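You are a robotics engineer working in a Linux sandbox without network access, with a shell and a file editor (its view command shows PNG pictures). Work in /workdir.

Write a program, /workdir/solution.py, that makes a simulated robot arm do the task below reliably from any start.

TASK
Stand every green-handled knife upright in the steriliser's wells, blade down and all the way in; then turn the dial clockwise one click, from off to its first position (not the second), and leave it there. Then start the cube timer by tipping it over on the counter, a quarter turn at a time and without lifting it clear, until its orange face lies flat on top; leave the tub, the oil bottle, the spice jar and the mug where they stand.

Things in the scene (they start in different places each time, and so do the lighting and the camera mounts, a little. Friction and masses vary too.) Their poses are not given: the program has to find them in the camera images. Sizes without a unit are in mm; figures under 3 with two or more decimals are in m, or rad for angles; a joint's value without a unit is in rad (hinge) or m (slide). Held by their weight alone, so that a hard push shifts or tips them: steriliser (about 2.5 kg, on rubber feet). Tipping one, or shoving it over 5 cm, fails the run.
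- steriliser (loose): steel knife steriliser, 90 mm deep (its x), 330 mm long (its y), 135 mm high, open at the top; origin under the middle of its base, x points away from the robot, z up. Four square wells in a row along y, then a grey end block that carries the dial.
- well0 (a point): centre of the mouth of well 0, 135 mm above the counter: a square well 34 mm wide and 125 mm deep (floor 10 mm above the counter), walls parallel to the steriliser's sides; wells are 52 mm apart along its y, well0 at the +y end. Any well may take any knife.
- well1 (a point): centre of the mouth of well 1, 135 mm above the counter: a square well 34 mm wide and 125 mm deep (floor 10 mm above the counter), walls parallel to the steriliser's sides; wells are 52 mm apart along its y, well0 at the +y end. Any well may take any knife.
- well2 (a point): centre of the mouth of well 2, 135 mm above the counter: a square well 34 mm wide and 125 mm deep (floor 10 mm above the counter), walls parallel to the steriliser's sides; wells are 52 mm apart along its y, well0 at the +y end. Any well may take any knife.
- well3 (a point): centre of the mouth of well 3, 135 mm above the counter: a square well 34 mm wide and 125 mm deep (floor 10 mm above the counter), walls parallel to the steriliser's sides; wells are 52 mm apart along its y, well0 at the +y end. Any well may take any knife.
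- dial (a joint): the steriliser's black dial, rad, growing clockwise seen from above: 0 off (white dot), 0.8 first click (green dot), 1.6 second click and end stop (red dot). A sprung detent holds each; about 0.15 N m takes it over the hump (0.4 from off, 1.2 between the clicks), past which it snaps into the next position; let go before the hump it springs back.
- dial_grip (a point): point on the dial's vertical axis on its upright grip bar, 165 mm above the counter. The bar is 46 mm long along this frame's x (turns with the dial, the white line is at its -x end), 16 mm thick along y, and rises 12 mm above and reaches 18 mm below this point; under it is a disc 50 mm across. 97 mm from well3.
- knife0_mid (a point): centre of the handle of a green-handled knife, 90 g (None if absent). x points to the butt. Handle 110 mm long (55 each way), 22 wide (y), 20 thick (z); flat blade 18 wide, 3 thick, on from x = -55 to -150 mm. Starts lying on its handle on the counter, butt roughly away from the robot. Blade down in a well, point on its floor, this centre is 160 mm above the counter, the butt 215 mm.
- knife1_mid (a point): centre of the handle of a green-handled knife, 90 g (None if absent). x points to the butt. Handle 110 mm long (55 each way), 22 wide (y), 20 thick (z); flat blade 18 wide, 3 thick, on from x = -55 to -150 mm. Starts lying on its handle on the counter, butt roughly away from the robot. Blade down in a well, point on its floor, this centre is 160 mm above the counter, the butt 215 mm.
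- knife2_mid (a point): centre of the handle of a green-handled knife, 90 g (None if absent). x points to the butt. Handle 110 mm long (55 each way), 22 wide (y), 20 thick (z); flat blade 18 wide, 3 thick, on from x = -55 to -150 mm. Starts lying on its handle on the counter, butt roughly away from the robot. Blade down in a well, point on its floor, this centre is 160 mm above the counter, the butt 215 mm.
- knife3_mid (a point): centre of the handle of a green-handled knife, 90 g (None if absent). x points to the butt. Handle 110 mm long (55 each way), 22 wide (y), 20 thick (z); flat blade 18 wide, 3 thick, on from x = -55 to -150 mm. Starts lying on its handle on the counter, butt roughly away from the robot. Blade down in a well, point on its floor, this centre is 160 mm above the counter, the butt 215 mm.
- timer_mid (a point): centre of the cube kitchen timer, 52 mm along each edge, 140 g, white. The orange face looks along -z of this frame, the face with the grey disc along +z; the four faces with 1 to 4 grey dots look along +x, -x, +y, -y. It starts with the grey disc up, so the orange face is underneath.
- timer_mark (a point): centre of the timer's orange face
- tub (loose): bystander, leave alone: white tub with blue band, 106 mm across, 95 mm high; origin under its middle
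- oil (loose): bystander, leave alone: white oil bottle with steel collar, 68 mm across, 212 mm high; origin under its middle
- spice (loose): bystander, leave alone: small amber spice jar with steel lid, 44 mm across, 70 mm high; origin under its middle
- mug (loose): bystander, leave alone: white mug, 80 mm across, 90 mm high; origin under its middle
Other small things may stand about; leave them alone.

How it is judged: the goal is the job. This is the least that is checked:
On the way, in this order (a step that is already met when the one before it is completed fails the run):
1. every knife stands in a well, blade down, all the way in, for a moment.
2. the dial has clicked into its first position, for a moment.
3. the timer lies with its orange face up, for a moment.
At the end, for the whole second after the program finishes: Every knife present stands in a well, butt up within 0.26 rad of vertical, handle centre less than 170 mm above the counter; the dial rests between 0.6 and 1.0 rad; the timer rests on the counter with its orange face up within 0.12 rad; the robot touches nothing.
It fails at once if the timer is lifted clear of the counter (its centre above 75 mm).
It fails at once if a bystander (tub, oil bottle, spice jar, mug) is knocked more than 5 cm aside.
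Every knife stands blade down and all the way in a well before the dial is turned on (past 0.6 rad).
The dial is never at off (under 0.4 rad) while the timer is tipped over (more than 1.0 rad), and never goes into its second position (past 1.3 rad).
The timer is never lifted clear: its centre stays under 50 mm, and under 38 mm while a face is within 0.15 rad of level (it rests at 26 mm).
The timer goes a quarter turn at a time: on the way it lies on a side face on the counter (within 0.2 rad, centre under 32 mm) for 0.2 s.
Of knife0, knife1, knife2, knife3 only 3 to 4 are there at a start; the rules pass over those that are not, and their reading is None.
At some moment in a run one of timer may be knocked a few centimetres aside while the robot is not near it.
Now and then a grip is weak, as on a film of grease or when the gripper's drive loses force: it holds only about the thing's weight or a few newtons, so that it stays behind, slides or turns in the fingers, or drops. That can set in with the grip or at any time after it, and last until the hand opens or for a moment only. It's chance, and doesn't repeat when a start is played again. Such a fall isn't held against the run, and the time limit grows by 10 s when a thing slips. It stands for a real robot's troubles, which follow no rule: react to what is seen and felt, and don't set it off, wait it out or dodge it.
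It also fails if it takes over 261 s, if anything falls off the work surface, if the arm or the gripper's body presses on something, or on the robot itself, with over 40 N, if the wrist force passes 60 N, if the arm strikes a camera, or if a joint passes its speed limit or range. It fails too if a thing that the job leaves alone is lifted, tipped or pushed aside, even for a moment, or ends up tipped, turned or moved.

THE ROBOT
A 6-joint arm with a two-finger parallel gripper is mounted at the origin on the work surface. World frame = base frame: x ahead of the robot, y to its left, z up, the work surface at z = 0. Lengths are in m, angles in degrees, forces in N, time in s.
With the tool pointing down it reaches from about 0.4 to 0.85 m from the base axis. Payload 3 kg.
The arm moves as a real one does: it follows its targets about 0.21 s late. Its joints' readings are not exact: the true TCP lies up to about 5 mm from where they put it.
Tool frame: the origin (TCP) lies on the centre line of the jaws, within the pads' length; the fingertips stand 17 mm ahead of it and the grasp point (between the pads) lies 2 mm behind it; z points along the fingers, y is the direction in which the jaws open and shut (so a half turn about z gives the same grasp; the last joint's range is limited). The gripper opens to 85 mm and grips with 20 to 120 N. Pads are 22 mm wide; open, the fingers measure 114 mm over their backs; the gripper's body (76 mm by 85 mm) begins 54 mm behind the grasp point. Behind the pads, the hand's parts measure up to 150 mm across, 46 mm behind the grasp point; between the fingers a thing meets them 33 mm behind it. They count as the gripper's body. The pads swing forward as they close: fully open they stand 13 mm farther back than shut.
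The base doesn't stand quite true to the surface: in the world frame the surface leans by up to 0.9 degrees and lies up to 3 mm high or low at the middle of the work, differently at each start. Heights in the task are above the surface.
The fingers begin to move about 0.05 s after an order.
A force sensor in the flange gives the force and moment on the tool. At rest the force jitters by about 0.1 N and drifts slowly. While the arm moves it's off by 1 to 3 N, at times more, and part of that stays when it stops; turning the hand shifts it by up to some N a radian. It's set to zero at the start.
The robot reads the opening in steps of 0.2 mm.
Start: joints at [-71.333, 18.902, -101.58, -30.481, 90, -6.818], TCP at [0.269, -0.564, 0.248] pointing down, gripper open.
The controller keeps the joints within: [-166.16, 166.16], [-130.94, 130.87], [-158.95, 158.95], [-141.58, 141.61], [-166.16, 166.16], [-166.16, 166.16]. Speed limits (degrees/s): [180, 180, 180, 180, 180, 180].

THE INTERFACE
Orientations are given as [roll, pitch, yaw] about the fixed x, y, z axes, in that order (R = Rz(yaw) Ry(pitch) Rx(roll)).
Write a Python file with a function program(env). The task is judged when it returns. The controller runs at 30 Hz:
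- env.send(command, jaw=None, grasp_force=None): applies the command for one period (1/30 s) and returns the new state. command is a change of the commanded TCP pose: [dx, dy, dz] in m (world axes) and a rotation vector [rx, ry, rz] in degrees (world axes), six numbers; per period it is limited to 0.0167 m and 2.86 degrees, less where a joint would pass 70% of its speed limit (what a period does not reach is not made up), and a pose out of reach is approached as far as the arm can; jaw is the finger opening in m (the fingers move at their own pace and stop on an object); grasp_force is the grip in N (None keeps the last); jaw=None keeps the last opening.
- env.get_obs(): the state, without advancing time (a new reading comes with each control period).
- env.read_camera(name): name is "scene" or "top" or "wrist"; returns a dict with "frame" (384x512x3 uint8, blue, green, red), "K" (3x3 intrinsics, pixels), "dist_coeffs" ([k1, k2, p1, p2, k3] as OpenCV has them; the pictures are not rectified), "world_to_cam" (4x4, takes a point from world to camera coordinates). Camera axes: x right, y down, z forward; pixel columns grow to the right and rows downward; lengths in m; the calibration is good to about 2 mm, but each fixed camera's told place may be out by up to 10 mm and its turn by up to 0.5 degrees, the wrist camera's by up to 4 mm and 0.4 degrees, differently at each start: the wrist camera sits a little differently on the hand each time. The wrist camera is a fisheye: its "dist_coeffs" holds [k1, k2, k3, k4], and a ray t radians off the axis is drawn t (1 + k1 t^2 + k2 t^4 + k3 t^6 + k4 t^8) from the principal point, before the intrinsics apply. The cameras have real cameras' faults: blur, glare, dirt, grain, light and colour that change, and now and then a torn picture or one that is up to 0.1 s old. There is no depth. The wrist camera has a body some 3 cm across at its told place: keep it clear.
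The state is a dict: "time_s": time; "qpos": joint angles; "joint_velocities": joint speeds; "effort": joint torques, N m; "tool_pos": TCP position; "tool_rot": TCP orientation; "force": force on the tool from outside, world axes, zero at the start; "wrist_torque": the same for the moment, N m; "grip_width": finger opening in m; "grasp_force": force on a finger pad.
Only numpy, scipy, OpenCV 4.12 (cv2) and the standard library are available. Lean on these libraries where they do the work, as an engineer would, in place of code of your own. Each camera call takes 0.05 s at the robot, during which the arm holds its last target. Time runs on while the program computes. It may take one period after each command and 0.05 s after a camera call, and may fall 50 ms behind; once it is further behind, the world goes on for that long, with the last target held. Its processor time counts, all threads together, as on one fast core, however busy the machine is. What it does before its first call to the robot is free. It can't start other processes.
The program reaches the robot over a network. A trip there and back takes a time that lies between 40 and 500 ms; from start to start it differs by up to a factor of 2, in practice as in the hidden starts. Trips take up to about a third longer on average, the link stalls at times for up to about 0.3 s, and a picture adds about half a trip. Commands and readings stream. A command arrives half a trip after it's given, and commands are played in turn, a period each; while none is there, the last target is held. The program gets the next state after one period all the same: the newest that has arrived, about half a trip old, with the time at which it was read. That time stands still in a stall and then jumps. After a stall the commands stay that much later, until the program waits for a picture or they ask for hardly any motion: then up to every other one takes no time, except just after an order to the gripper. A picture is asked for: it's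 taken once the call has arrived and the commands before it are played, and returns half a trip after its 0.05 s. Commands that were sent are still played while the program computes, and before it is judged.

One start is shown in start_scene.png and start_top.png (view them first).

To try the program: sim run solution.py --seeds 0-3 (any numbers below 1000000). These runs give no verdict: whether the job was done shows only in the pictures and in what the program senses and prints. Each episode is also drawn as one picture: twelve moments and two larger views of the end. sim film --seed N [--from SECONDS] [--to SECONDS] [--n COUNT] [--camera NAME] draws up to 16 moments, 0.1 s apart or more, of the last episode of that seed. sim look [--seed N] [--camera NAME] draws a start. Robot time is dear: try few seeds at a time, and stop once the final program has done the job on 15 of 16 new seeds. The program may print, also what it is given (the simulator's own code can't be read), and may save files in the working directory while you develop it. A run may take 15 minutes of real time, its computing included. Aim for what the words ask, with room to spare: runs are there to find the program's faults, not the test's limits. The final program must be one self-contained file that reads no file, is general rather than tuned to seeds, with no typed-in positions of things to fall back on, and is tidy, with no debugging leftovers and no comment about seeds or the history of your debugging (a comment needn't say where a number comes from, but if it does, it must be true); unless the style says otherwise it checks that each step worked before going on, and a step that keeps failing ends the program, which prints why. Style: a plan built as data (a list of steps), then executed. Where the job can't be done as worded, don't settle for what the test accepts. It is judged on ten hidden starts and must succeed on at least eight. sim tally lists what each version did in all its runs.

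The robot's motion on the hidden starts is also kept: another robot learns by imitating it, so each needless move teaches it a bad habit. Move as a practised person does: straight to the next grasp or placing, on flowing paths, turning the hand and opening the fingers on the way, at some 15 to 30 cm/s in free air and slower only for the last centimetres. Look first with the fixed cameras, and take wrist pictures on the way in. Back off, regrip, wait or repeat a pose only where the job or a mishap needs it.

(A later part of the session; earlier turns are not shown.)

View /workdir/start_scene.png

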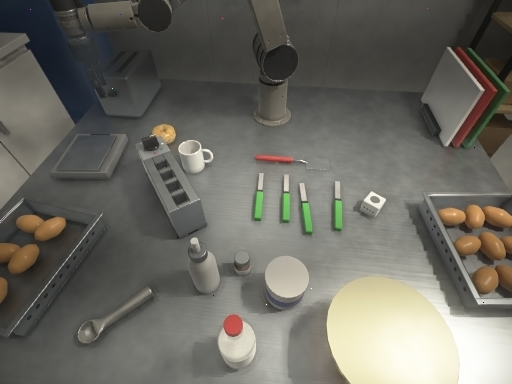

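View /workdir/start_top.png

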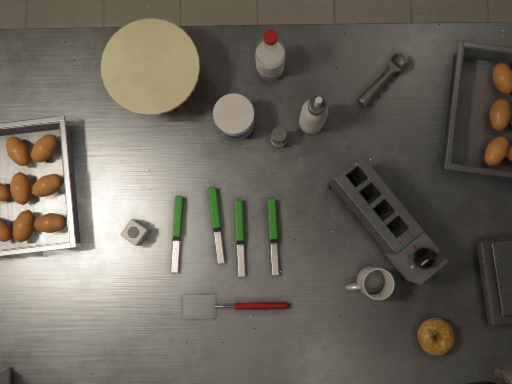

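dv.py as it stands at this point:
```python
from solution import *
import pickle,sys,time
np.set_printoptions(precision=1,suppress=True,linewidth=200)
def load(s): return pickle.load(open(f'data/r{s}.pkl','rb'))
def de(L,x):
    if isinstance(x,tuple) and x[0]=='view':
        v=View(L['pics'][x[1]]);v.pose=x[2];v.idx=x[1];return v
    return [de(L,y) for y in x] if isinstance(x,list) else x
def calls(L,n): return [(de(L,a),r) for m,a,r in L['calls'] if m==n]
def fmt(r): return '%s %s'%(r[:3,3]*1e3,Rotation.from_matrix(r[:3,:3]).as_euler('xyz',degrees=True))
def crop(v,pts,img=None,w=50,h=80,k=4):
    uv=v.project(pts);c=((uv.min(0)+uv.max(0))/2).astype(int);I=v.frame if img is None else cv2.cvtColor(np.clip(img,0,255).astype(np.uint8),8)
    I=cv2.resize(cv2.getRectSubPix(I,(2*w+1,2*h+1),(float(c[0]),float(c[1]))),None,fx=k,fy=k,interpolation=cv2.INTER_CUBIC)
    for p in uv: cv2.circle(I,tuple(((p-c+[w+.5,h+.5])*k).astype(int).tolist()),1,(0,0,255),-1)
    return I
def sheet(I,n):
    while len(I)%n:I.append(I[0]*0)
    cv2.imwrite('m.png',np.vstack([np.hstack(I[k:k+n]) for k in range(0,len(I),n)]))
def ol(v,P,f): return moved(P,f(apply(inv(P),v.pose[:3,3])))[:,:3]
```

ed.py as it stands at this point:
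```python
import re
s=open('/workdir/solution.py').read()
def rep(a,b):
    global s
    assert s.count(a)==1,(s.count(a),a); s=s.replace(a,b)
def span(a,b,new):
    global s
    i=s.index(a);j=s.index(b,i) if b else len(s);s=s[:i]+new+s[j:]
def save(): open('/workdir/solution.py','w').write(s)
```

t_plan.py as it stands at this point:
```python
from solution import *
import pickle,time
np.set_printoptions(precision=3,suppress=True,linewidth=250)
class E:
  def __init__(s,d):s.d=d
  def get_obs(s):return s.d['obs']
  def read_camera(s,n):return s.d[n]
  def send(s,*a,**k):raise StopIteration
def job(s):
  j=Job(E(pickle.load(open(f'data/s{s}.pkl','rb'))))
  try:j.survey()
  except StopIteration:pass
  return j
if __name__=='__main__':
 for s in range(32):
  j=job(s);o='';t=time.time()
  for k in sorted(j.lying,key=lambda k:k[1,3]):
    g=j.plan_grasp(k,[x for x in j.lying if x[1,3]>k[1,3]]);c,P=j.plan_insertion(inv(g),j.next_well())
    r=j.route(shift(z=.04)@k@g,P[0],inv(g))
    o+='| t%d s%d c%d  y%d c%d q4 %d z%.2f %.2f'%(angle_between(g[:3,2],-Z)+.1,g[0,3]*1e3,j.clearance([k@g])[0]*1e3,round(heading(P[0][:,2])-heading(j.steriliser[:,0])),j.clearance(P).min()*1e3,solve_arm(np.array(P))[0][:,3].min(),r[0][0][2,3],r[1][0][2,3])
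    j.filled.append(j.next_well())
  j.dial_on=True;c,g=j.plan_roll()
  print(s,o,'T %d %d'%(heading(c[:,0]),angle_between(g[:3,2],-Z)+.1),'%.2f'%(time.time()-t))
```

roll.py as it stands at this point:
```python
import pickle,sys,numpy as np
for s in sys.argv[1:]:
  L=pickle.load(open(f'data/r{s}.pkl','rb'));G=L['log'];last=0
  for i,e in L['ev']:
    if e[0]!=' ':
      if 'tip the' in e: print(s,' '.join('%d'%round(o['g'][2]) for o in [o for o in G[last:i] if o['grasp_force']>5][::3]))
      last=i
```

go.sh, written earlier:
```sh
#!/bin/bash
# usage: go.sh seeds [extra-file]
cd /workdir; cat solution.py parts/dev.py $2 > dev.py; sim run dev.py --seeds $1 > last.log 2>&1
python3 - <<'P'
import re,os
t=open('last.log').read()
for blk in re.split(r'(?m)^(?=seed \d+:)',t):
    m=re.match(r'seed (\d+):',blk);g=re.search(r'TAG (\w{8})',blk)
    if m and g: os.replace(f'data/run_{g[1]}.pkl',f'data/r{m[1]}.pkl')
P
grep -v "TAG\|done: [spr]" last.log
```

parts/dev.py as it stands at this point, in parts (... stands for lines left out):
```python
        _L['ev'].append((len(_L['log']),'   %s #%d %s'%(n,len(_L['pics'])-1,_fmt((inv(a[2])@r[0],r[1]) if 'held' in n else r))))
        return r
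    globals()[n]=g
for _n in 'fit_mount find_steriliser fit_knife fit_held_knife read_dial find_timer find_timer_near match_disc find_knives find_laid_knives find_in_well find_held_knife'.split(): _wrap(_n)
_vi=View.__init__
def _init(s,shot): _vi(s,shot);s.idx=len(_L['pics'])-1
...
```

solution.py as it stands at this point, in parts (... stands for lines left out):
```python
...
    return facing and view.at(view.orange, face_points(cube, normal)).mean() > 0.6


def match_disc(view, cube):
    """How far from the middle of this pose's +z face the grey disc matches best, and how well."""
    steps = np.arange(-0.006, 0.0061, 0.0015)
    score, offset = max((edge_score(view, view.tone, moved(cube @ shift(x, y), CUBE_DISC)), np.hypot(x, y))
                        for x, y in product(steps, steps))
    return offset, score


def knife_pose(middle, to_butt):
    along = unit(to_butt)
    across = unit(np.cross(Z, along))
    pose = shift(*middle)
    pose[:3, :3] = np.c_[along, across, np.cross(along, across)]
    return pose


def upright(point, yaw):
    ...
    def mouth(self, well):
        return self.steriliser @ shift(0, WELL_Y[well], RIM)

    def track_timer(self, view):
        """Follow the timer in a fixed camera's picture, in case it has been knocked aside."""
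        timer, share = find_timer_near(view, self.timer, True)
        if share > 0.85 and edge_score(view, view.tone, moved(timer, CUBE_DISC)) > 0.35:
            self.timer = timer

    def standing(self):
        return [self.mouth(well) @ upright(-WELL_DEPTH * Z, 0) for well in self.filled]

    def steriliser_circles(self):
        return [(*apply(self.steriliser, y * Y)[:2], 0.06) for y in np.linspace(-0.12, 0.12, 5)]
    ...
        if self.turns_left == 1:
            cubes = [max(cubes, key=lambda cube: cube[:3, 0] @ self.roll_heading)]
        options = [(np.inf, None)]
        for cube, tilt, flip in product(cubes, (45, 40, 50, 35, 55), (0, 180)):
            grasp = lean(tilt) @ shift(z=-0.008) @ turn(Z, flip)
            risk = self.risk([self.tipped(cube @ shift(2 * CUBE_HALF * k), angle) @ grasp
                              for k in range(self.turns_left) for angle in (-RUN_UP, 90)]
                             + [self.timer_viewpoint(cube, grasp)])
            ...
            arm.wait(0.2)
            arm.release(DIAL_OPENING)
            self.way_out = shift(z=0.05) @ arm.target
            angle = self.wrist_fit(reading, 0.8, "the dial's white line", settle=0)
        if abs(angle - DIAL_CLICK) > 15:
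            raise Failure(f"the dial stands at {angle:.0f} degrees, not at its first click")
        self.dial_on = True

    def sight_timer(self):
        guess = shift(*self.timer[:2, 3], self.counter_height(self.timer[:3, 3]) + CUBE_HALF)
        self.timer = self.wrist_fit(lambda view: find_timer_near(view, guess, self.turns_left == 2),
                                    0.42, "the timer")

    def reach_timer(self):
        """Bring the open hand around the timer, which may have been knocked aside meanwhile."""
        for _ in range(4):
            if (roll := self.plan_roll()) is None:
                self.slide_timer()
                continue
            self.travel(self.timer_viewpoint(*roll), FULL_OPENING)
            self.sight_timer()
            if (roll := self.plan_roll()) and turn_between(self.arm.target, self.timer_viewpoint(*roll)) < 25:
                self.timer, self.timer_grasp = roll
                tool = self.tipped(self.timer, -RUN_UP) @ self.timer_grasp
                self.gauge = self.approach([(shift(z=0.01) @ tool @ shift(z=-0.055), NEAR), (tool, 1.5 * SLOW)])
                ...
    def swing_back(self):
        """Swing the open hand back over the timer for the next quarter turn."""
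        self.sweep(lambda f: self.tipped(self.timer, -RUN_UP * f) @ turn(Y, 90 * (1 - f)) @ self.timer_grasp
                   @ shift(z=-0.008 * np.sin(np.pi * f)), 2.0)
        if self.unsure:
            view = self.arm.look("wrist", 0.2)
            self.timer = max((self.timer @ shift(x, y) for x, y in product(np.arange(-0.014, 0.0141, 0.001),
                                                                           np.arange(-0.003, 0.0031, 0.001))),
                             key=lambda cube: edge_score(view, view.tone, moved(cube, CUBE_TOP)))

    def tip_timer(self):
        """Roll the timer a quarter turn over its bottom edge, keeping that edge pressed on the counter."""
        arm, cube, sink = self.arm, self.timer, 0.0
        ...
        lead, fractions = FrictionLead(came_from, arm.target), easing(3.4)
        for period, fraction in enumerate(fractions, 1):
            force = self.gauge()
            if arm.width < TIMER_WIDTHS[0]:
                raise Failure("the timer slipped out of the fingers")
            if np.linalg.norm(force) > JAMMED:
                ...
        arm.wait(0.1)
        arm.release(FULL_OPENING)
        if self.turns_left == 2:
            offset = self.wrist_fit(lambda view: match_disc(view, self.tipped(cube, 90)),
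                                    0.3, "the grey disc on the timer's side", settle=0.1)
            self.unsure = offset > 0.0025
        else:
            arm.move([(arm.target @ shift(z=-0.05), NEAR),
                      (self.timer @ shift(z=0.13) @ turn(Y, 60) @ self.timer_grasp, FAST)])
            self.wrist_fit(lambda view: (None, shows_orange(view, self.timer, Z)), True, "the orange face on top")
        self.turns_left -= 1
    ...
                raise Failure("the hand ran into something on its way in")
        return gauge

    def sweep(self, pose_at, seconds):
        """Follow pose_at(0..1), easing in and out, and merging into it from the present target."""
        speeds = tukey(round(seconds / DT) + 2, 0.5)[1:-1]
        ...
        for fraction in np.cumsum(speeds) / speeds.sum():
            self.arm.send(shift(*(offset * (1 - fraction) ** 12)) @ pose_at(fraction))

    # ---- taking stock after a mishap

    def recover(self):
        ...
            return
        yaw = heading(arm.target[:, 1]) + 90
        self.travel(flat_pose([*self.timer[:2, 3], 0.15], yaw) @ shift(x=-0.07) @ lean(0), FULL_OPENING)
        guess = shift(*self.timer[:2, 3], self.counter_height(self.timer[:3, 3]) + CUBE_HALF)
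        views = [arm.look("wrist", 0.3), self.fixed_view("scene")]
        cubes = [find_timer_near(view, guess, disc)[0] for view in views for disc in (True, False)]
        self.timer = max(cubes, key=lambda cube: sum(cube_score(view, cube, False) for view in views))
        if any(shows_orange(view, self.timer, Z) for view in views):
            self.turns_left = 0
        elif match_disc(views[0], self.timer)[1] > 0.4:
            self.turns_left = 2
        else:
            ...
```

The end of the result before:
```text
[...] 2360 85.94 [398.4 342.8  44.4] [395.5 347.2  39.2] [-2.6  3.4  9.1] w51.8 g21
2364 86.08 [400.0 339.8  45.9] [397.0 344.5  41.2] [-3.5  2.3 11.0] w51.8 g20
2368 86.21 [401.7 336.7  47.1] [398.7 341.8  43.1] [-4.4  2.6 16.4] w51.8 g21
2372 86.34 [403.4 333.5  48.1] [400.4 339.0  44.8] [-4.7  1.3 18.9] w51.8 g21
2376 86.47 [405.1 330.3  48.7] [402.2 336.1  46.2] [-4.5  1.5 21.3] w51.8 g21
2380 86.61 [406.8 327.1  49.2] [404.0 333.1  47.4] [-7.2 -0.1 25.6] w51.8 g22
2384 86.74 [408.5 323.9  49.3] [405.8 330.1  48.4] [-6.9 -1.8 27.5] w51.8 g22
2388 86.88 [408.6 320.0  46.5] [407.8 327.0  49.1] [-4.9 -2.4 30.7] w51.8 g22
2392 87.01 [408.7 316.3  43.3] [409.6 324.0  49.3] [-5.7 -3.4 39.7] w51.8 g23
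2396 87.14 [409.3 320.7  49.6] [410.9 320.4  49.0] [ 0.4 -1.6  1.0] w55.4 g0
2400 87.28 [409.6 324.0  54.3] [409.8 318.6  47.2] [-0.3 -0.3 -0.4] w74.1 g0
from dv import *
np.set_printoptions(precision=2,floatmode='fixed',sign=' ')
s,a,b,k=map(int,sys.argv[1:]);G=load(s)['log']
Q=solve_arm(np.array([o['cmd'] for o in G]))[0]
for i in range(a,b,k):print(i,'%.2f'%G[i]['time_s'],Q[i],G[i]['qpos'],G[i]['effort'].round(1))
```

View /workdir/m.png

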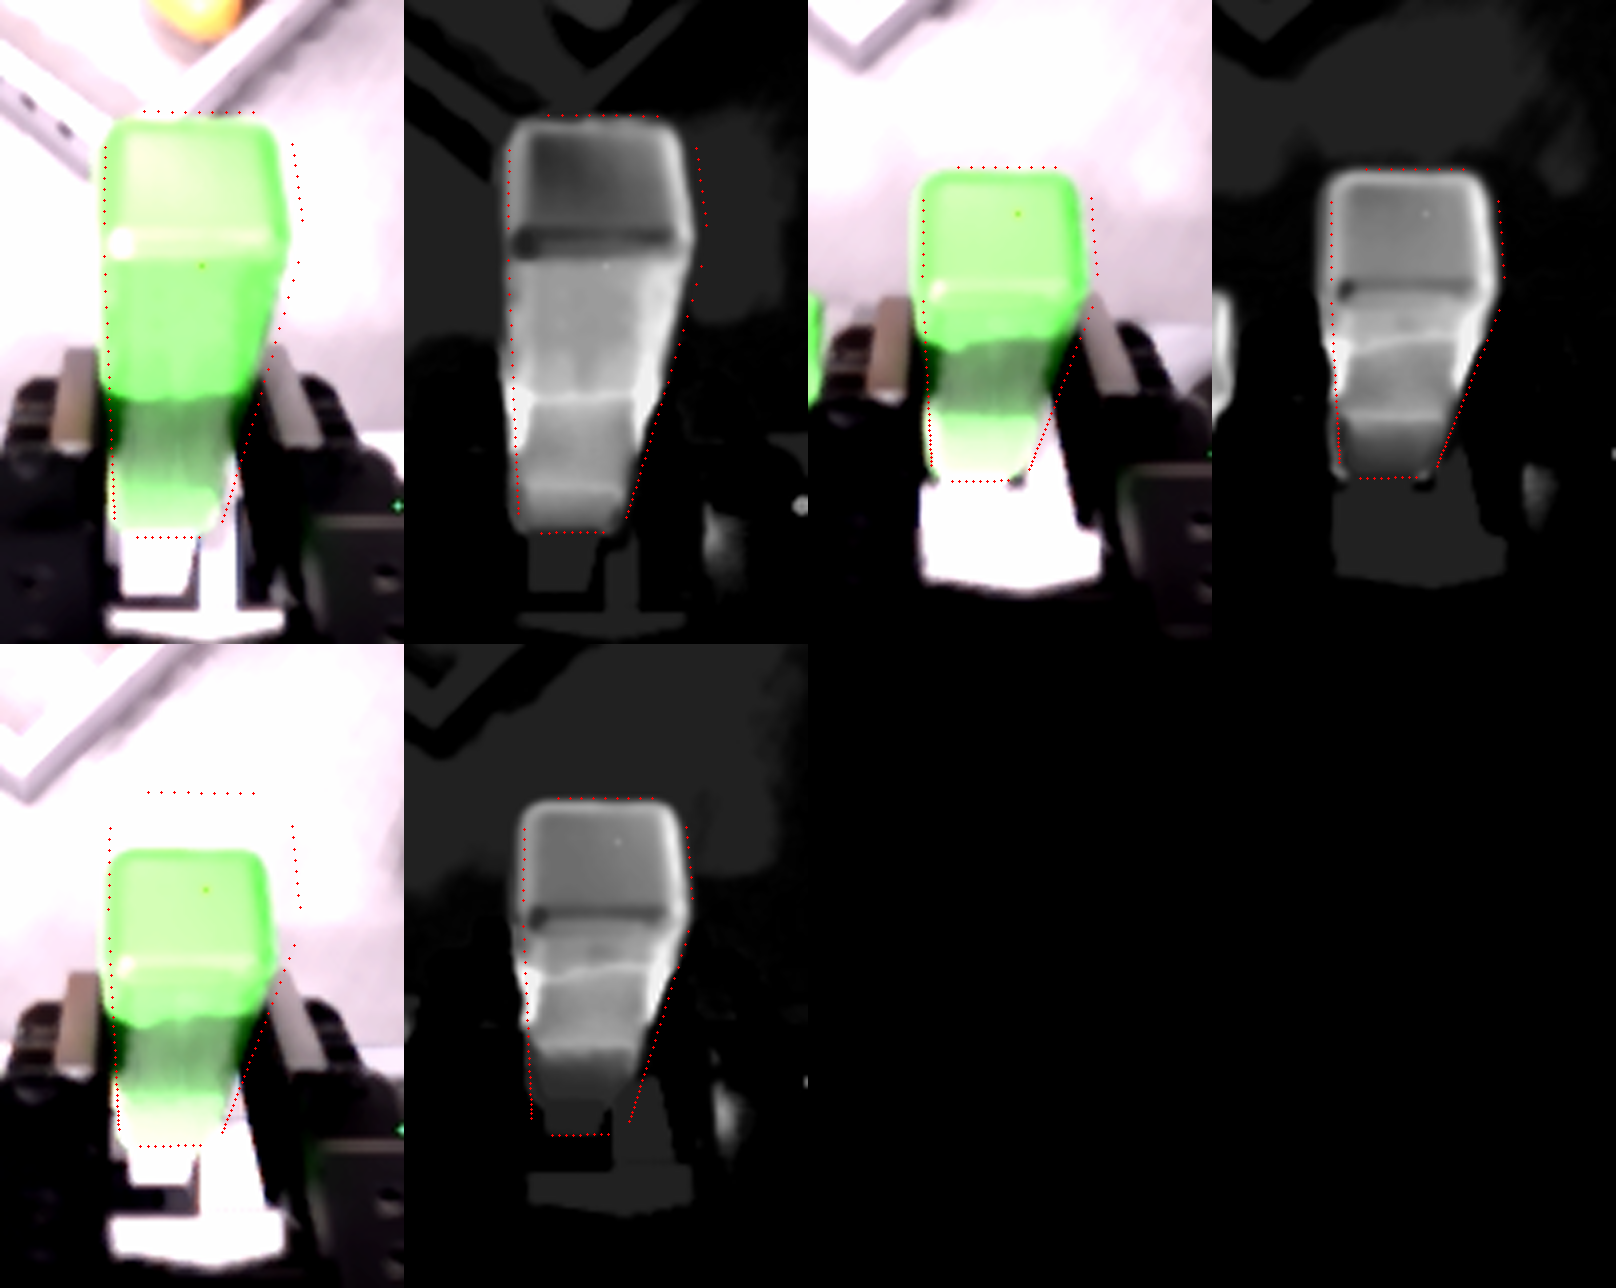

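```bash
cd /workdir && cat > t10.py <<'E'
from dv import *
print('angle  ',np.arange(4,90,7))
for s in sys.argv[1:]:
  L=load(s);G=L['log'];last=0
  for i,e in L['ev']:
    if e[0]!=' ':
      if 'tip the' in e:
        K=[k for k in range(last,i) if G[k]['grasp_force']>5][2:]
        R=[Arm.rotation(G[k]) for k in K]
        th=np.array([Rotation.from_matrix(R[0].T@r).magnitude() for r in R])
        c=np.array([G[k]['tool_pos']+r[:,2]*.008 for k,r in zip(K,R)])
        dz=(c[:,2]-c[0,2])*1e3-26*(np.sin(th)+np.cos(th)-1)
        F=np.array([G[k+1]['g'][2] for k in K]);F-=F[0]
        A=np.arange(4,90,7);A=A[A<np.degrees(th.max())]
        T=np.maximum.accumulate(np.degrees(th))
        print(s,'need',np.interp(A,T,dz+F/7),' F',np.interp(A,T,F).round().astype(int))
      last=i
E
python3 t10.py 20 21 22 23 24 25 26
```

```text
angle   [ 4 11 18 25 32 39 46 53 60 67 74 81 88]
20 need [0.6 1.  1.4 1.7 2.7 1.5 2.1 3.3 4.1 4.2 4.3 4.8 4.5]  F [14 17 17 17 22  9 10 15 18 15 12 13  8]
20 need [-0.4 -0.2  0.5  1.2  2.   3.8  2.2  3.8  4.5  5.5  6.2  6.2  5.6]  F [13 15 18 19 21 29 11 18 16 18 20 17  9]
21 need [-1.3 -1.  -0.   0.1  0.5  0.9  2.6  3.   3.1  3.1  3.4  2.3  2.7]  F [12 14 19 19 19 19 28 27 24 20 20  7  6]
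21 need [-0.3 -0.2  0.5  2.   2.7  4.4  5.2  5.4  5.3  6.   5.5  5.5  5.2]  F [13 15 16 22 23 32 33 30 23 24 16 12  6]
22 need [ 0.3  0.2  0.1  0.1  0.9 -0.5  0.2  1.   1.8  2.7  2.2  3.   2.1]  F [14 12 11 10 15  2  6 10 14 19 13 17 12]
22 need [0.2 1.2 2.2 3.  3.8 4.7 3.7 5.9 5.9 6.8 7.4 7.  6.4]  F [15 19 21 22 23 25 12 23 18 20 22 19 13]
23 need [-0.9 -0.6  0.   0.7  0.3  1.3  2.5  3.7  4.   4.1  3.8  3.5  3.4]  F [12 14 16 18 11 15 21 26 25 23 19 14 12]
23 need [-0.2  0.1 -0.5 -0.1  0.4  1.8  2.3  2.3  2.6  2.9  1.8  2.1  2. ]  F [12 13  8  8 10 18 21 19 19 20 10 12 10]
24 need [ 0.4  0.  -0.2 -0.5 -0.5 -0.6 -1.1 -0.4  0.2  0.7  0.2  0.3  0.2]  F [13 11 10  8  7  7  2  7 11 15 10 11 12]
24 need [-1.  -1.3 -0.7  0.6  1.9  3.4  5.1  7.3]  F [11 12 13 18 22 27 32 42]
25 need [ 1.5  0.7  0.3 -0.1 -0.1 -0.  -0.2 -0.5  0.4  1.   1.4  1.4  0.9]  F [19 14 12  9  8  9  7  0  9 13 14 14 11]
25 need [0.9 1.4 1.7 1.8 2.4 2.6 3.5 5.5 3.8 4.6 5.5 5.5 5.1]  F [17 18 17 15 16 14 17 29 12 15 19 18 14]
26 need [0.8 1.  1.4 1.7 2.  3.2 0.9 1.3 1.6 1.7 1.6 1.3 1. ]  F [ 8  8  9  9 10 18 -2  1  4  6  6  6  5]
26 need [ 0.8  0.8  0.4  0.3  0.1  0.5 -0.  -0.6 -1.1 -1.2 -1.2 -1.4 -1.7]  F [10  9  6  5  5  9  0 -1 -1  2  4  5  6]
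```

```bash
cd /workdir && cat > t11.py <<'E'
from dv import *
import glob
def md(view,cube):
    steps = np.arange(-0.006, 0.0061, 0.0015)
    rings = np.array([circle(CUBE_HALF * Z, DISC_RADIUS + d, 0, 16)[:, :3] for d in (-0.004, 0.004)])
    def c(x,y):
        i,o=view.at(view.tone, apply(cube @ shift(x, y), rings)).reshape(2,-1)
        return np.percentile(o-i,20)
    return max((round(float(c(x,y)),2),round(x*1e3,1),round(y*1e3,1)) for x,y in product(steps.tolist(),steps.tolist()))
I=[]
for s in range(28):
    try:L=load(s)
    except: continue
    for a,r in calls(L,'match_disc'):
        m=md(*a);print(s,np.round(r,3).tolist(),m)
        I.append(cv2.putText(crop(a[0],moved(a[1],CUBE_DISC)[:,:3],w=60,h=60,k=2),'%d %.2f %.2f'%(s,r[1],m[0]),(3,20),0,.6,(0,0,255),2))
sheet(I,7)
E
python3 t11.py
```

View /workdir/m.png

```text
12 [0.001, 0.765] (4.72, -0.0, -0.0)
13 [0.002, 0.687] (4.28, -0.0, 1.5)
14 [0.0, 0.677] (3.37, 1.5, -0.0)
15 [0.001, 0.677] (3.45, -1.5, 1.5)
16 [0.001, 0.695] (4.09, -1.5, -0.0)
17 [0.001, 0.619] (1.27, -0.0, 3.0)
18 [0.003, 0.628] (3.25, -4.5, -0.0)
19 [0.006, 0.43] (0.53, -3.0, -1.5)
20 [0.005, 0.724] (5.1, -6.0, -0.0)
21 [0.001, 0.745] (3.65, -0.0, 1.5)
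22 [0.002, 0.743] (4.75, -1.5, -0.0)
23 [0.002, 0.712] (3.23, -0.0, -1.5)
24 [0.001, 0.67] (3.63, -1.5, -0.0)
25 [0.002, 0.647] (3.62, -1.5, -1.5)
26 [0.001, 0.614] (2.78, -0.0, -0.0)
27 [0.005, 0.301] (0.37, -0.0, 4.5)
```

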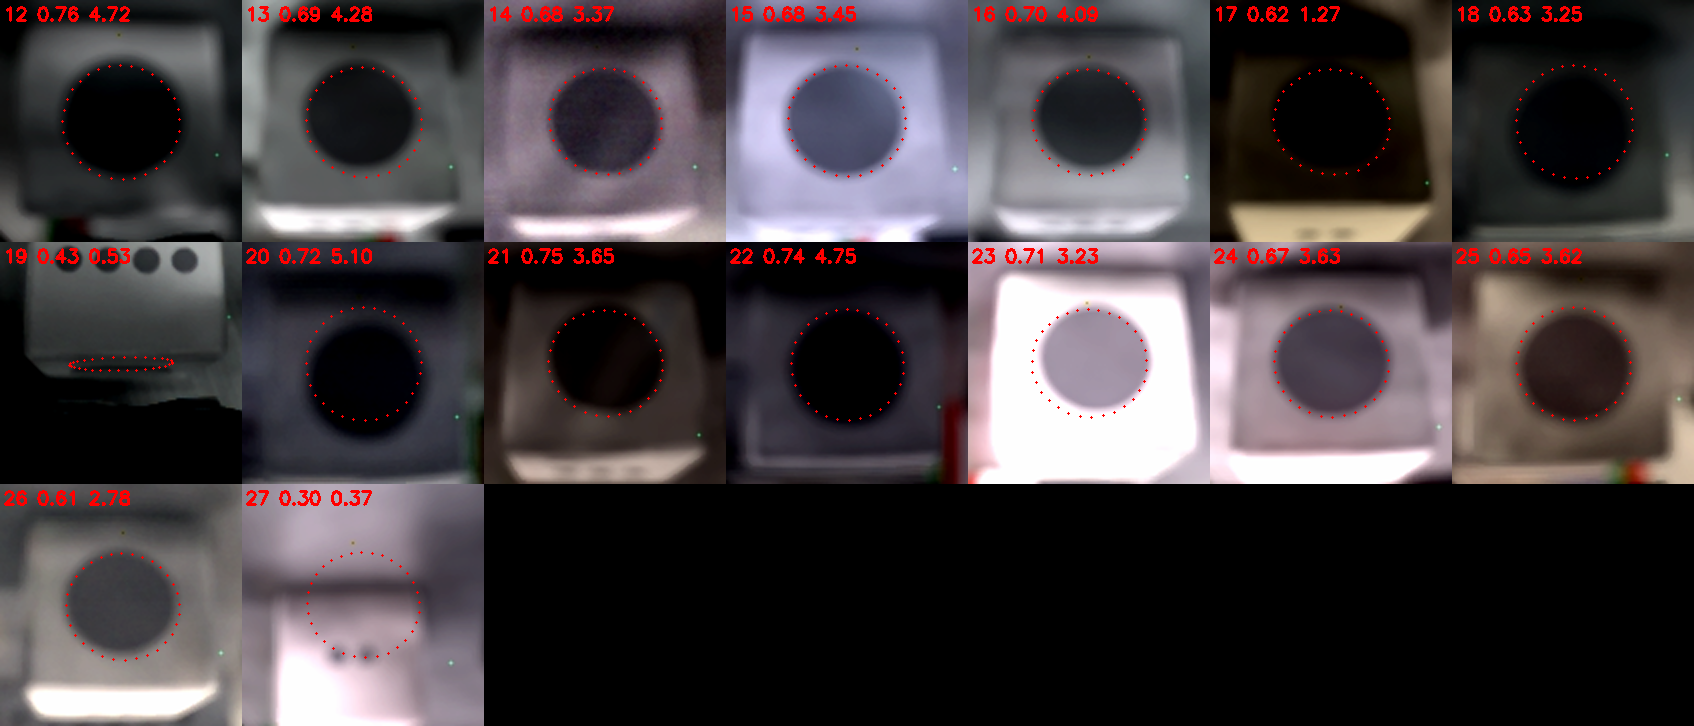

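```bash
cd /workdir && cat t7.py; cat t6.py | head -30; cat inj.py
```

```text
from t_plan import *
rng=np.random.default_rng(0);n=[0,0,0];T=[]
for s in (0,12,18,26,29):
  j=job(s);print(np.array(j.bystanders)[:,:2].ravel().round(2))
  for k in range(25):
    K=flat_pose([rng.uniform(.45,.7),rng.uniform(-.42,-.05),.01],rng.uniform(-180,180))
    P=apply(inv(j.steriliser)@K,np.outer(np.linspace(-.15,.055,12),X));d=(np.abs(P[:,:2])-[.045,.165]).max(1)
    if d.min()<.011:continue
    t=time.time();g=j.plan_grasp(K,[]);T.append(time.time()-t)
    i=2 if g is None else int(j.plan_insertion(inv(g),0)[0]==np.inf);n[i]+=1
    if i==2:print('  none',K[:2,3],round(heading(K[:,0])),d[-4].round(3))
print(n,max(T))
print(job(9).plan_grasp(flat_pose([.611,-.15,.01],-33),[]))
from t_plan import *
rng=np.random.default_rng(0);bad=0;R=[]
for s in range(32):
  t=time.time();j=job(s);t=time.time()-t
  print(s,np.array(j.bystanders)[:,:2].ravel().round(2),'%.2f'%t)
  j.dial_on=True;T=j.timer
  for k in range(12):
    a=rng.uniform(0,6.28);d=rng.uniform(.03,.065);j.timer=shift(d*np.cos(a),d*np.sin(a))@T@turn(Z,rng.uniform(0,90))
    try:
      c,g=j.plan_roll();R.append([heading(c[:,0]),angle_between(g[:3,2],-Z),g[1,1],j.risk([j.tipped(c@shift(.052*k),a)@g for k in(0,1) for a in(-5,90)])])
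    except TypeError:
      t,p=j.plan_slide();r=j.risk([t,p@t]);o=j.timer;j.timer=p@o;print('   slide',o[:2,3],p[:2,3],'%.2f'%r,j.plan_roll() is not None)
R=np.array(R);print(np.histogram(R[:,0],np.arange(-180,181,30))[0],np.unique(R[:,1].round(),return_counts=True),(R[:,2]>0).sum(),np.histogram(R[:,3],5,(0,1))[0])

import hashlib as _h
_send2=Arm.send
_S={'n':0,'hold':0}
def _s2(s,pose):
    if 'ys' not in _S:
        r=np.random.default_rng(_z.crc32(np.asarray(_L['pics'][0]['world_to_cam']).tobytes())+_SALT)
        _S['ys']=list(r.uniform(-.27,-.02,2));_S['k']=sorted(r.choice(3,2,replace=False));_S['t']=int(r.integers(20,200));_S['tc']=0
    j=_J[0]
    if _S['ys'] and j.held is not None and len(j.filled)==_S['k'][0] and not j.unsure and pose[1,3]<_S['ys'][0] and pose[2,3]>.1:
        print('INJECT drop at',pose[:3,3]*1e3);_S['ys'].pop(0);_S['k'].pop(0);_S['hold']=12;_S['w']=.0225
    if j.dial_on and s.jaw==0:
        _S['tc']+=1
        if _S['tc']==_S['t']: print('INJECT timer loose',_S['t']);_S['hold']=110;_S['w']=.054
    if j.dial_touched and 'd' not in _S:
        _S['d']=1
        if _S['t']%2==0: print('INJECT dial');_S['hold']=60;_S['w']=.04
    if _S['hold']>0 and s.jaw==0:
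        _S['hold']-=1;s.jaw=_S['w'];_send2(s,pose);s.jaw=0.0
    else: _S['hold']=0;_send2(s,pose)
Arm.send=_s2
_J=[];_ji=Job.__init__
def _jinit(s,e):_ji(s,e);_J.append(s)
Job.__init__=_jinit
_SALT=0
```

```bash
cd /workdir && python3 t6.py > o1; grep -c slide o1; tail -1 o1; cp solution.py bak13.py; python3 - <<'E'
from ed import *
rep("""        for cube, tilt, flip in product(cubes, (45, 40, 50, 35, 55), (0, 180)):
            grasp = lean(tilt) @ shift(z=-0.008) @ turn(Z, flip)
""","""        for cube, tilt in product(cubes, (45, 40, 50, 35, 55)):
            grasp = lean(tilt) @ shift(z=-0.008)
""");save()
E
python3 t6.py > o2; grep -c slide o2; grep -c False o2; tail -1 o2; cat > t12.py <<'E'
from t_plan import *
for s in range(32):
  j=job(s);j.dial_on=True;r=j.plan_roll()
  print(s,j.timer[:2,3].round(2),round(heading(j.timer[:,0])),r and round(heading(r[0][:,0])),end=' | ')
E
python3 t12.py
```

```text
55
[  0   0  40  85 125  49   0   0   0   0   6  24] (array([35., 40., 45., 50.]), array([ 54,  60, 205,  10])) 29 [285  27  17   0   0]
57
5
[  0   0  40  85 124  50   0   0   0   0   6  22] (array([35., 40., 45., 50.]), array([ 54,  60, 204,   9])) 0 [284  26  17   0   0]
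0 [0.49 0.36] 83 -97 | 1 [0.51 0.38] 10 -80 | 2 [0.46 0.39] 70 -20 | 3 [0.51 0.36] 5 -85 | 4 [0.47 0.37] 76 166 | 5 [0.49 0.38] 52 -38 | 6 [0.49 0.36] 42 -48 | 7 [0.42 0.36] 60 -30 | 8 [0.42 0.35] 47 -43 | 9 [0.52 0.39] 18 -72 | 10 [0.47 0.36] 37 -53 | 11 [0.44 0.37] 17 -73 | 12 [0.43 0.39] 39 -51 | 13 [0.5 0.4] 34 -56 | 14 [0.45 0.37] 84 -96 | 15 [0.5  0.38] 30 -60 | 16 [0.45 0.37] 67 -23 | 17 [0.5  0.39] 78 -102 | 18 [0.52 0.35] 18 -72 | 19 [0.5  0.37] 76 166 | 20 [0.49 0.36] 17 -73 | 21 [0.46 0.38] 37 -53 | 22 [0.46 0.38] 12 -78 | 23 [0.43 0.37] 43 -47 | 24 [0.42 0.38] 29 -61 | 25 [0.46 0.37] 25 -65 | 26 [0.51 0.35] -4 -94 | 27 [0.5  0.36] 50 -40 | 28 [0.42 0.38] 15 -75 | 29 [0.52 0.36] 83 -97 | 30 [0.45 0.34] 68 -22 | 31 [0.5  0.39] 54 -36 |
```

```bash
cd /workdir && python3 - <<'E'
from ed import *
span('def match_disc(','def knife_pose(','''def match_disc(view, cube):
    """How well the grey disc shows near the middle of this pose's +z face."""
    steps = np.arange(-0.006, 0.0061, 0.0015)
    return max(edge_score(view, view.tone, moved(cube @ shift(x, y), CUBE_DISC)) for x, y in product(steps, steps))


def place_along(view, cube):
    """The cube's pose moved along its x to where the far edge of its top face shows."""
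    far_edge = edge(CUBE_HALF * (X - Y + Z), CUBE_HALF * (X + Y + Z), X, 0)
    best = max(np.arange(-0.008, 0.0081, 0.0005),
               key=lambda x: edge_score(view, view.tone, moved(cube @ shift(x), far_edge)) - 12 * abs(x))
    return cube @ shift(best)


''')
span('    def track_timer(','    def standing(','''    def track_timer(self, view):
        """Follow the timer in a fixed camera's picture, in case it has been knocked aside; True if seen."""
        timer, share = find_timer_near(view, self.timer, True)
        seen = share > 0.85 and edge_score(view, view.tone, moved(timer, CUBE_DISC)) > 0.35
        if seen:
            self.timer = timer
        return seen

''')
span('    def sight_timer(','    def reach_timer(','''    def sight_timer(self):
        """Place the timer with the wrist camera, or with the scene camera if glare washes it out."""
        def fit(view):
            timer, share = find_timer_near(view, self.timer, self.turns_left == 2)
            as_expected = np.linalg.norm((timer - self.timer)[:3, 3]) < 0.01
            return timer, share + 0.2 * as_expected

        self.timer = self.timer_on_counter()
        try:
            self.timer = self.wrist_fit(fit, 0.42, "the timer")
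        except Failure:
            if not self.track_timer(self.fixed_view("scene")):
                raise

''')
rep('''    def standing(self):''','''    def timer_on_counter(self):
        return shift(z=self.counter_height(self.timer[:3, 3]) + CUBE_HALF - self.timer[2, 3]) @ self.timer

    def standing(self):''')
rep('''        guess = shift(*self.timer[:2, 3], self.counter_height(self.timer[:3, 3]) + CUBE_HALF)
        views = [arm.look("wrist", 0.3), self.fixed_view("scene")]
        cubes = [find_timer_near(view, guess, disc)[0] for''','''        views = [arm.look("wrist", 0.3), self.fixed_view("scene")]
        cubes = [find_timer_near(view, self.timer_on_counter(), disc)[0] for''')
rep("elif match_disc(views[0], self.timer)[1] > 0.4:","elif any(match_disc(view, self.timer) > 0.42 for view in views):")
span('''        if self.unsure:
            view = self.arm.look("wrist", 0.2)
            self.timer = max(''','    def tip_timer(','''        self.timer = place_along(self.arm.look("wrist", 0.1), self.timer)

''')
rep("@ shift(z=-0.008 * np.sin(np.pi * f)), 2.0)","@ shift(z=-0.008 * np.sin(np.pi * f)), 2.0, self.gauge)")
span('    def sweep(','    # ---- taking stock','''    def sweep(self, pose_at, seconds, gauge=None):
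        """Follow pose_at(0..1), merging into it from the present target; a gauge stops it on contact."""
        offset = (self.arm.target - pose_at(0))[:3, 3]
        for fraction in easing(seconds):
            self.arm.send(shift(*(offset * (1 - fraction) ** 12)) @ pose_at(fraction))
            if gauge and np.linalg.norm(gauge()) > BLOCKED:
                self.arm.ease_off(0.005)
                raise Failure("the hand ran into something as it swung")

''')
span('''            if arm.width < TIMER_WIDTHS[0]:''','''            preload =''','''            slipping = arm.width < TIMER_WIDTHS[0] or (period > 3 and arm.state["grasp_force"] < TIMER_FORCE / 2)
            if slipping or np.linalg.norm(force) > JAMMED:
                arm.jaw = FULL_OPENING
                arm.ease_off(0.005)
                raise Failure("the grip on the timer gave way" if slipping else "the timer jams against the counter")
            amiss = PRESS - force[2] - max(0, force[2] - 2 * PRESS)          # a hard press counts double
            sink = np.clip(sink + PRESS_GAIN * amiss * DT, -0.01, 0.006)
''')
span('''            offset = self.wrist_fit(lambda view: match_disc''','''        else:
            arm.move([(arm.target @ shift(z=-0.05)''','''            self.wrist_fit(lambda view: (None, match_disc(view, self.tipped(cube, 90))),
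                           0.47, "the grey disc on the timer's side", settle=0.1)
''')
rep('reading, 0.8,','reading, 0.5,')
save()
E
sed -i 's/match_disc find_knives/match_disc place_along find_knives/' parts/dev.py
./go.sh 24-27; python3 roll.py 24 25 26 27; python3 t10.py 24 25 26 27
cat > t13.py <<'E'
from dv import *
I=[]
for s in sys.argv[1:]:
    L=load(s)
    for (v,c),r in calls(L,'place_along'):
        x=(inv(c)@r)[0,3]*1e3
        I.append(cv2.putText(crop(v,moved(r,CUBE_TOP)[:,:3],w=70,h=60,k=3),'%s %.1f'%(s,x),(3,20),0,.6,(0,0,255),2))
sheet(I,4)
E
python3 t13.py 24 25 26 27
```

View /workdir/m.png

```text
seed 24: ran (70.13 s, 1.02 s of it while the program computed)
  peaks (forces smoothed over 0.04 s; joint_speed as a share of its limit): {'wrist_N': 28.55, 'joint_speed': 0.56}
     68.7 the job is done
seed 25: ran (67.34 s, 0.77 s of it while the program computed)
  peaks (forces smoothed over 0.04 s; joint_speed as a share of its limit): {'wrist_N': 28.86, 'joint_speed': 0.56}
     65.9 the job is done
seed 26: ran (73.45 s, 0.92 s of it while the program computed)
  peaks (forces smoothed over 0.04 s; joint_speed as a share of its limit): {'wrist_N': 25.68, 'joint_speed': 0.56}
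      7.7 failed: stand knife 1 in a well: the knife slipped out of the fingers
     20.2 failed: stand knife 2 in a well: the knife slipped out of the fingers
     72.0 the job is done
seed 27: ran (61.06 s, 0.95 s of it while the program computed)
  peaks (forces smoothed over 0.04 s; joint_speed as a share of its limit): {'wrist_N': 26.89, 'joint_speed': 0.55}
     59.6 the job is done
4 run
24 -1 -2 -2 -2 -3 -2 8 11 11 10 9 9 7 6 5 5 4 7 8 1 -3 -2 1 3 6 7 9 10 4 5 8 9 8 8 9 8 6
24 -1 -2 -2 -2 -2 -2 5 8 9 9 10 10 11 13 14 14 17 18 20 21 22 22 24 24 2 5 8 14 20 21 20 19 17 15 11 9 9
25 0 -2 -2 -2 -2 0 12 17 17 15 14 12 10 9 8 7 6 6 5 10 19 1 -2 -2 2 9 10 13 12 14 12 13 11 11 8 5 5
25 0 -2 -2 -2 -2 0 10 14 15 16 16 16 15 15 14 14 15 16 13 15 15 17 23 28 16 9 10 12 14 17 16 15 14 14 13 7 4
26 0 1 2 7 15 11 9 8 9 9 9 9 9 9 8 10 10 10 12 18 5 -1 0 1 2 4 5 6 6 6 7 6 3 3 7 5 3
26 0 -2 -1 -1 2 11 8 9 9 8 8 10 12 13 15 16 17 18 21 25 11 10 12 15 17 18 18 19 20 20 20 18 16 15 12 5 2
27 0 1 1 2 3 3 1 -1 -2 -2 -2 -1 -1 -2 -1 1 2 2 2 3 3 2 2 2 2 0 -2 -1 2 6 12 15 17 14 14 11 8
27 0 2 3 5 11 13 9 7 7 8 9 10 9 8 11 14 15 16 16 16 16 17 18 19 27 11 6 7 10 13 13 14 12 13 12 7 4
angle   [ 4 11 18 25 32 39 46 53 60 67 74 81 88]
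24 need [ 0.6  0.2 -0.3 -0.6 -0.4 -0.9 -1.3 -0.8 -0.2  0.  -0.5 -0.  -0.2]  F [13 12  9  7  8  5  0  5  9 13  8 12 11]
24 need [-1.  -1.  -0.3  0.5  1.5  2.6  3.4  4.5  2.5  4.2  5.8  5.9  5.2]  F [11 12 15 16 19 23 24 27  6 15 23 21 13]
25 need [ 1.4  0.7  0.2 -0.1 -0.3 -0.1  0.1 -0.5  0.3  1.1  1.5  1.4  0.9]  F [19 15 12  9  8  8  9  0  8 14 15 14 11]
25 need [0.7 1.  1.3 1.6 2.3 2.6 3.4 5.3 3.2 4.1 5.1 5.  4.9]  F [17 17 16 15 18 16 18 29 10 13 18 16 14]
26 need [0.8 1.  1.3 1.5 2.  3.1 0.9 1.2 1.5 1.6 1.5 1.2 1. ]  F [ 8  8  8  8  9 17 -2  0  3  4  5  5  5]
26 need [1.  1.5 2.6 3.6 4.4 5.9 4.8 6.2 7.4 8.2 8.7 8.9 8.3]  F [10 11 15 18 20 27 11 16 20 21 22 20 14]
27 need [-3.3 -3.4 -3.4 -3.2 -3.5 -3.3 -3.6 -4.  -4.9 -4.4 -3.5 -1.7 -1.5]  F [-2 -2 -2  0  2  2  2  2  0 -2  5 15 13]
27 need [0.2 0.8 1.  1.6 2.3 2.9 3.4 3.9 3.7 3.2 4.2 4.5 4.5]  F [ 5  8  7 12 14 15 16 17 13  6 11 12 10]
```

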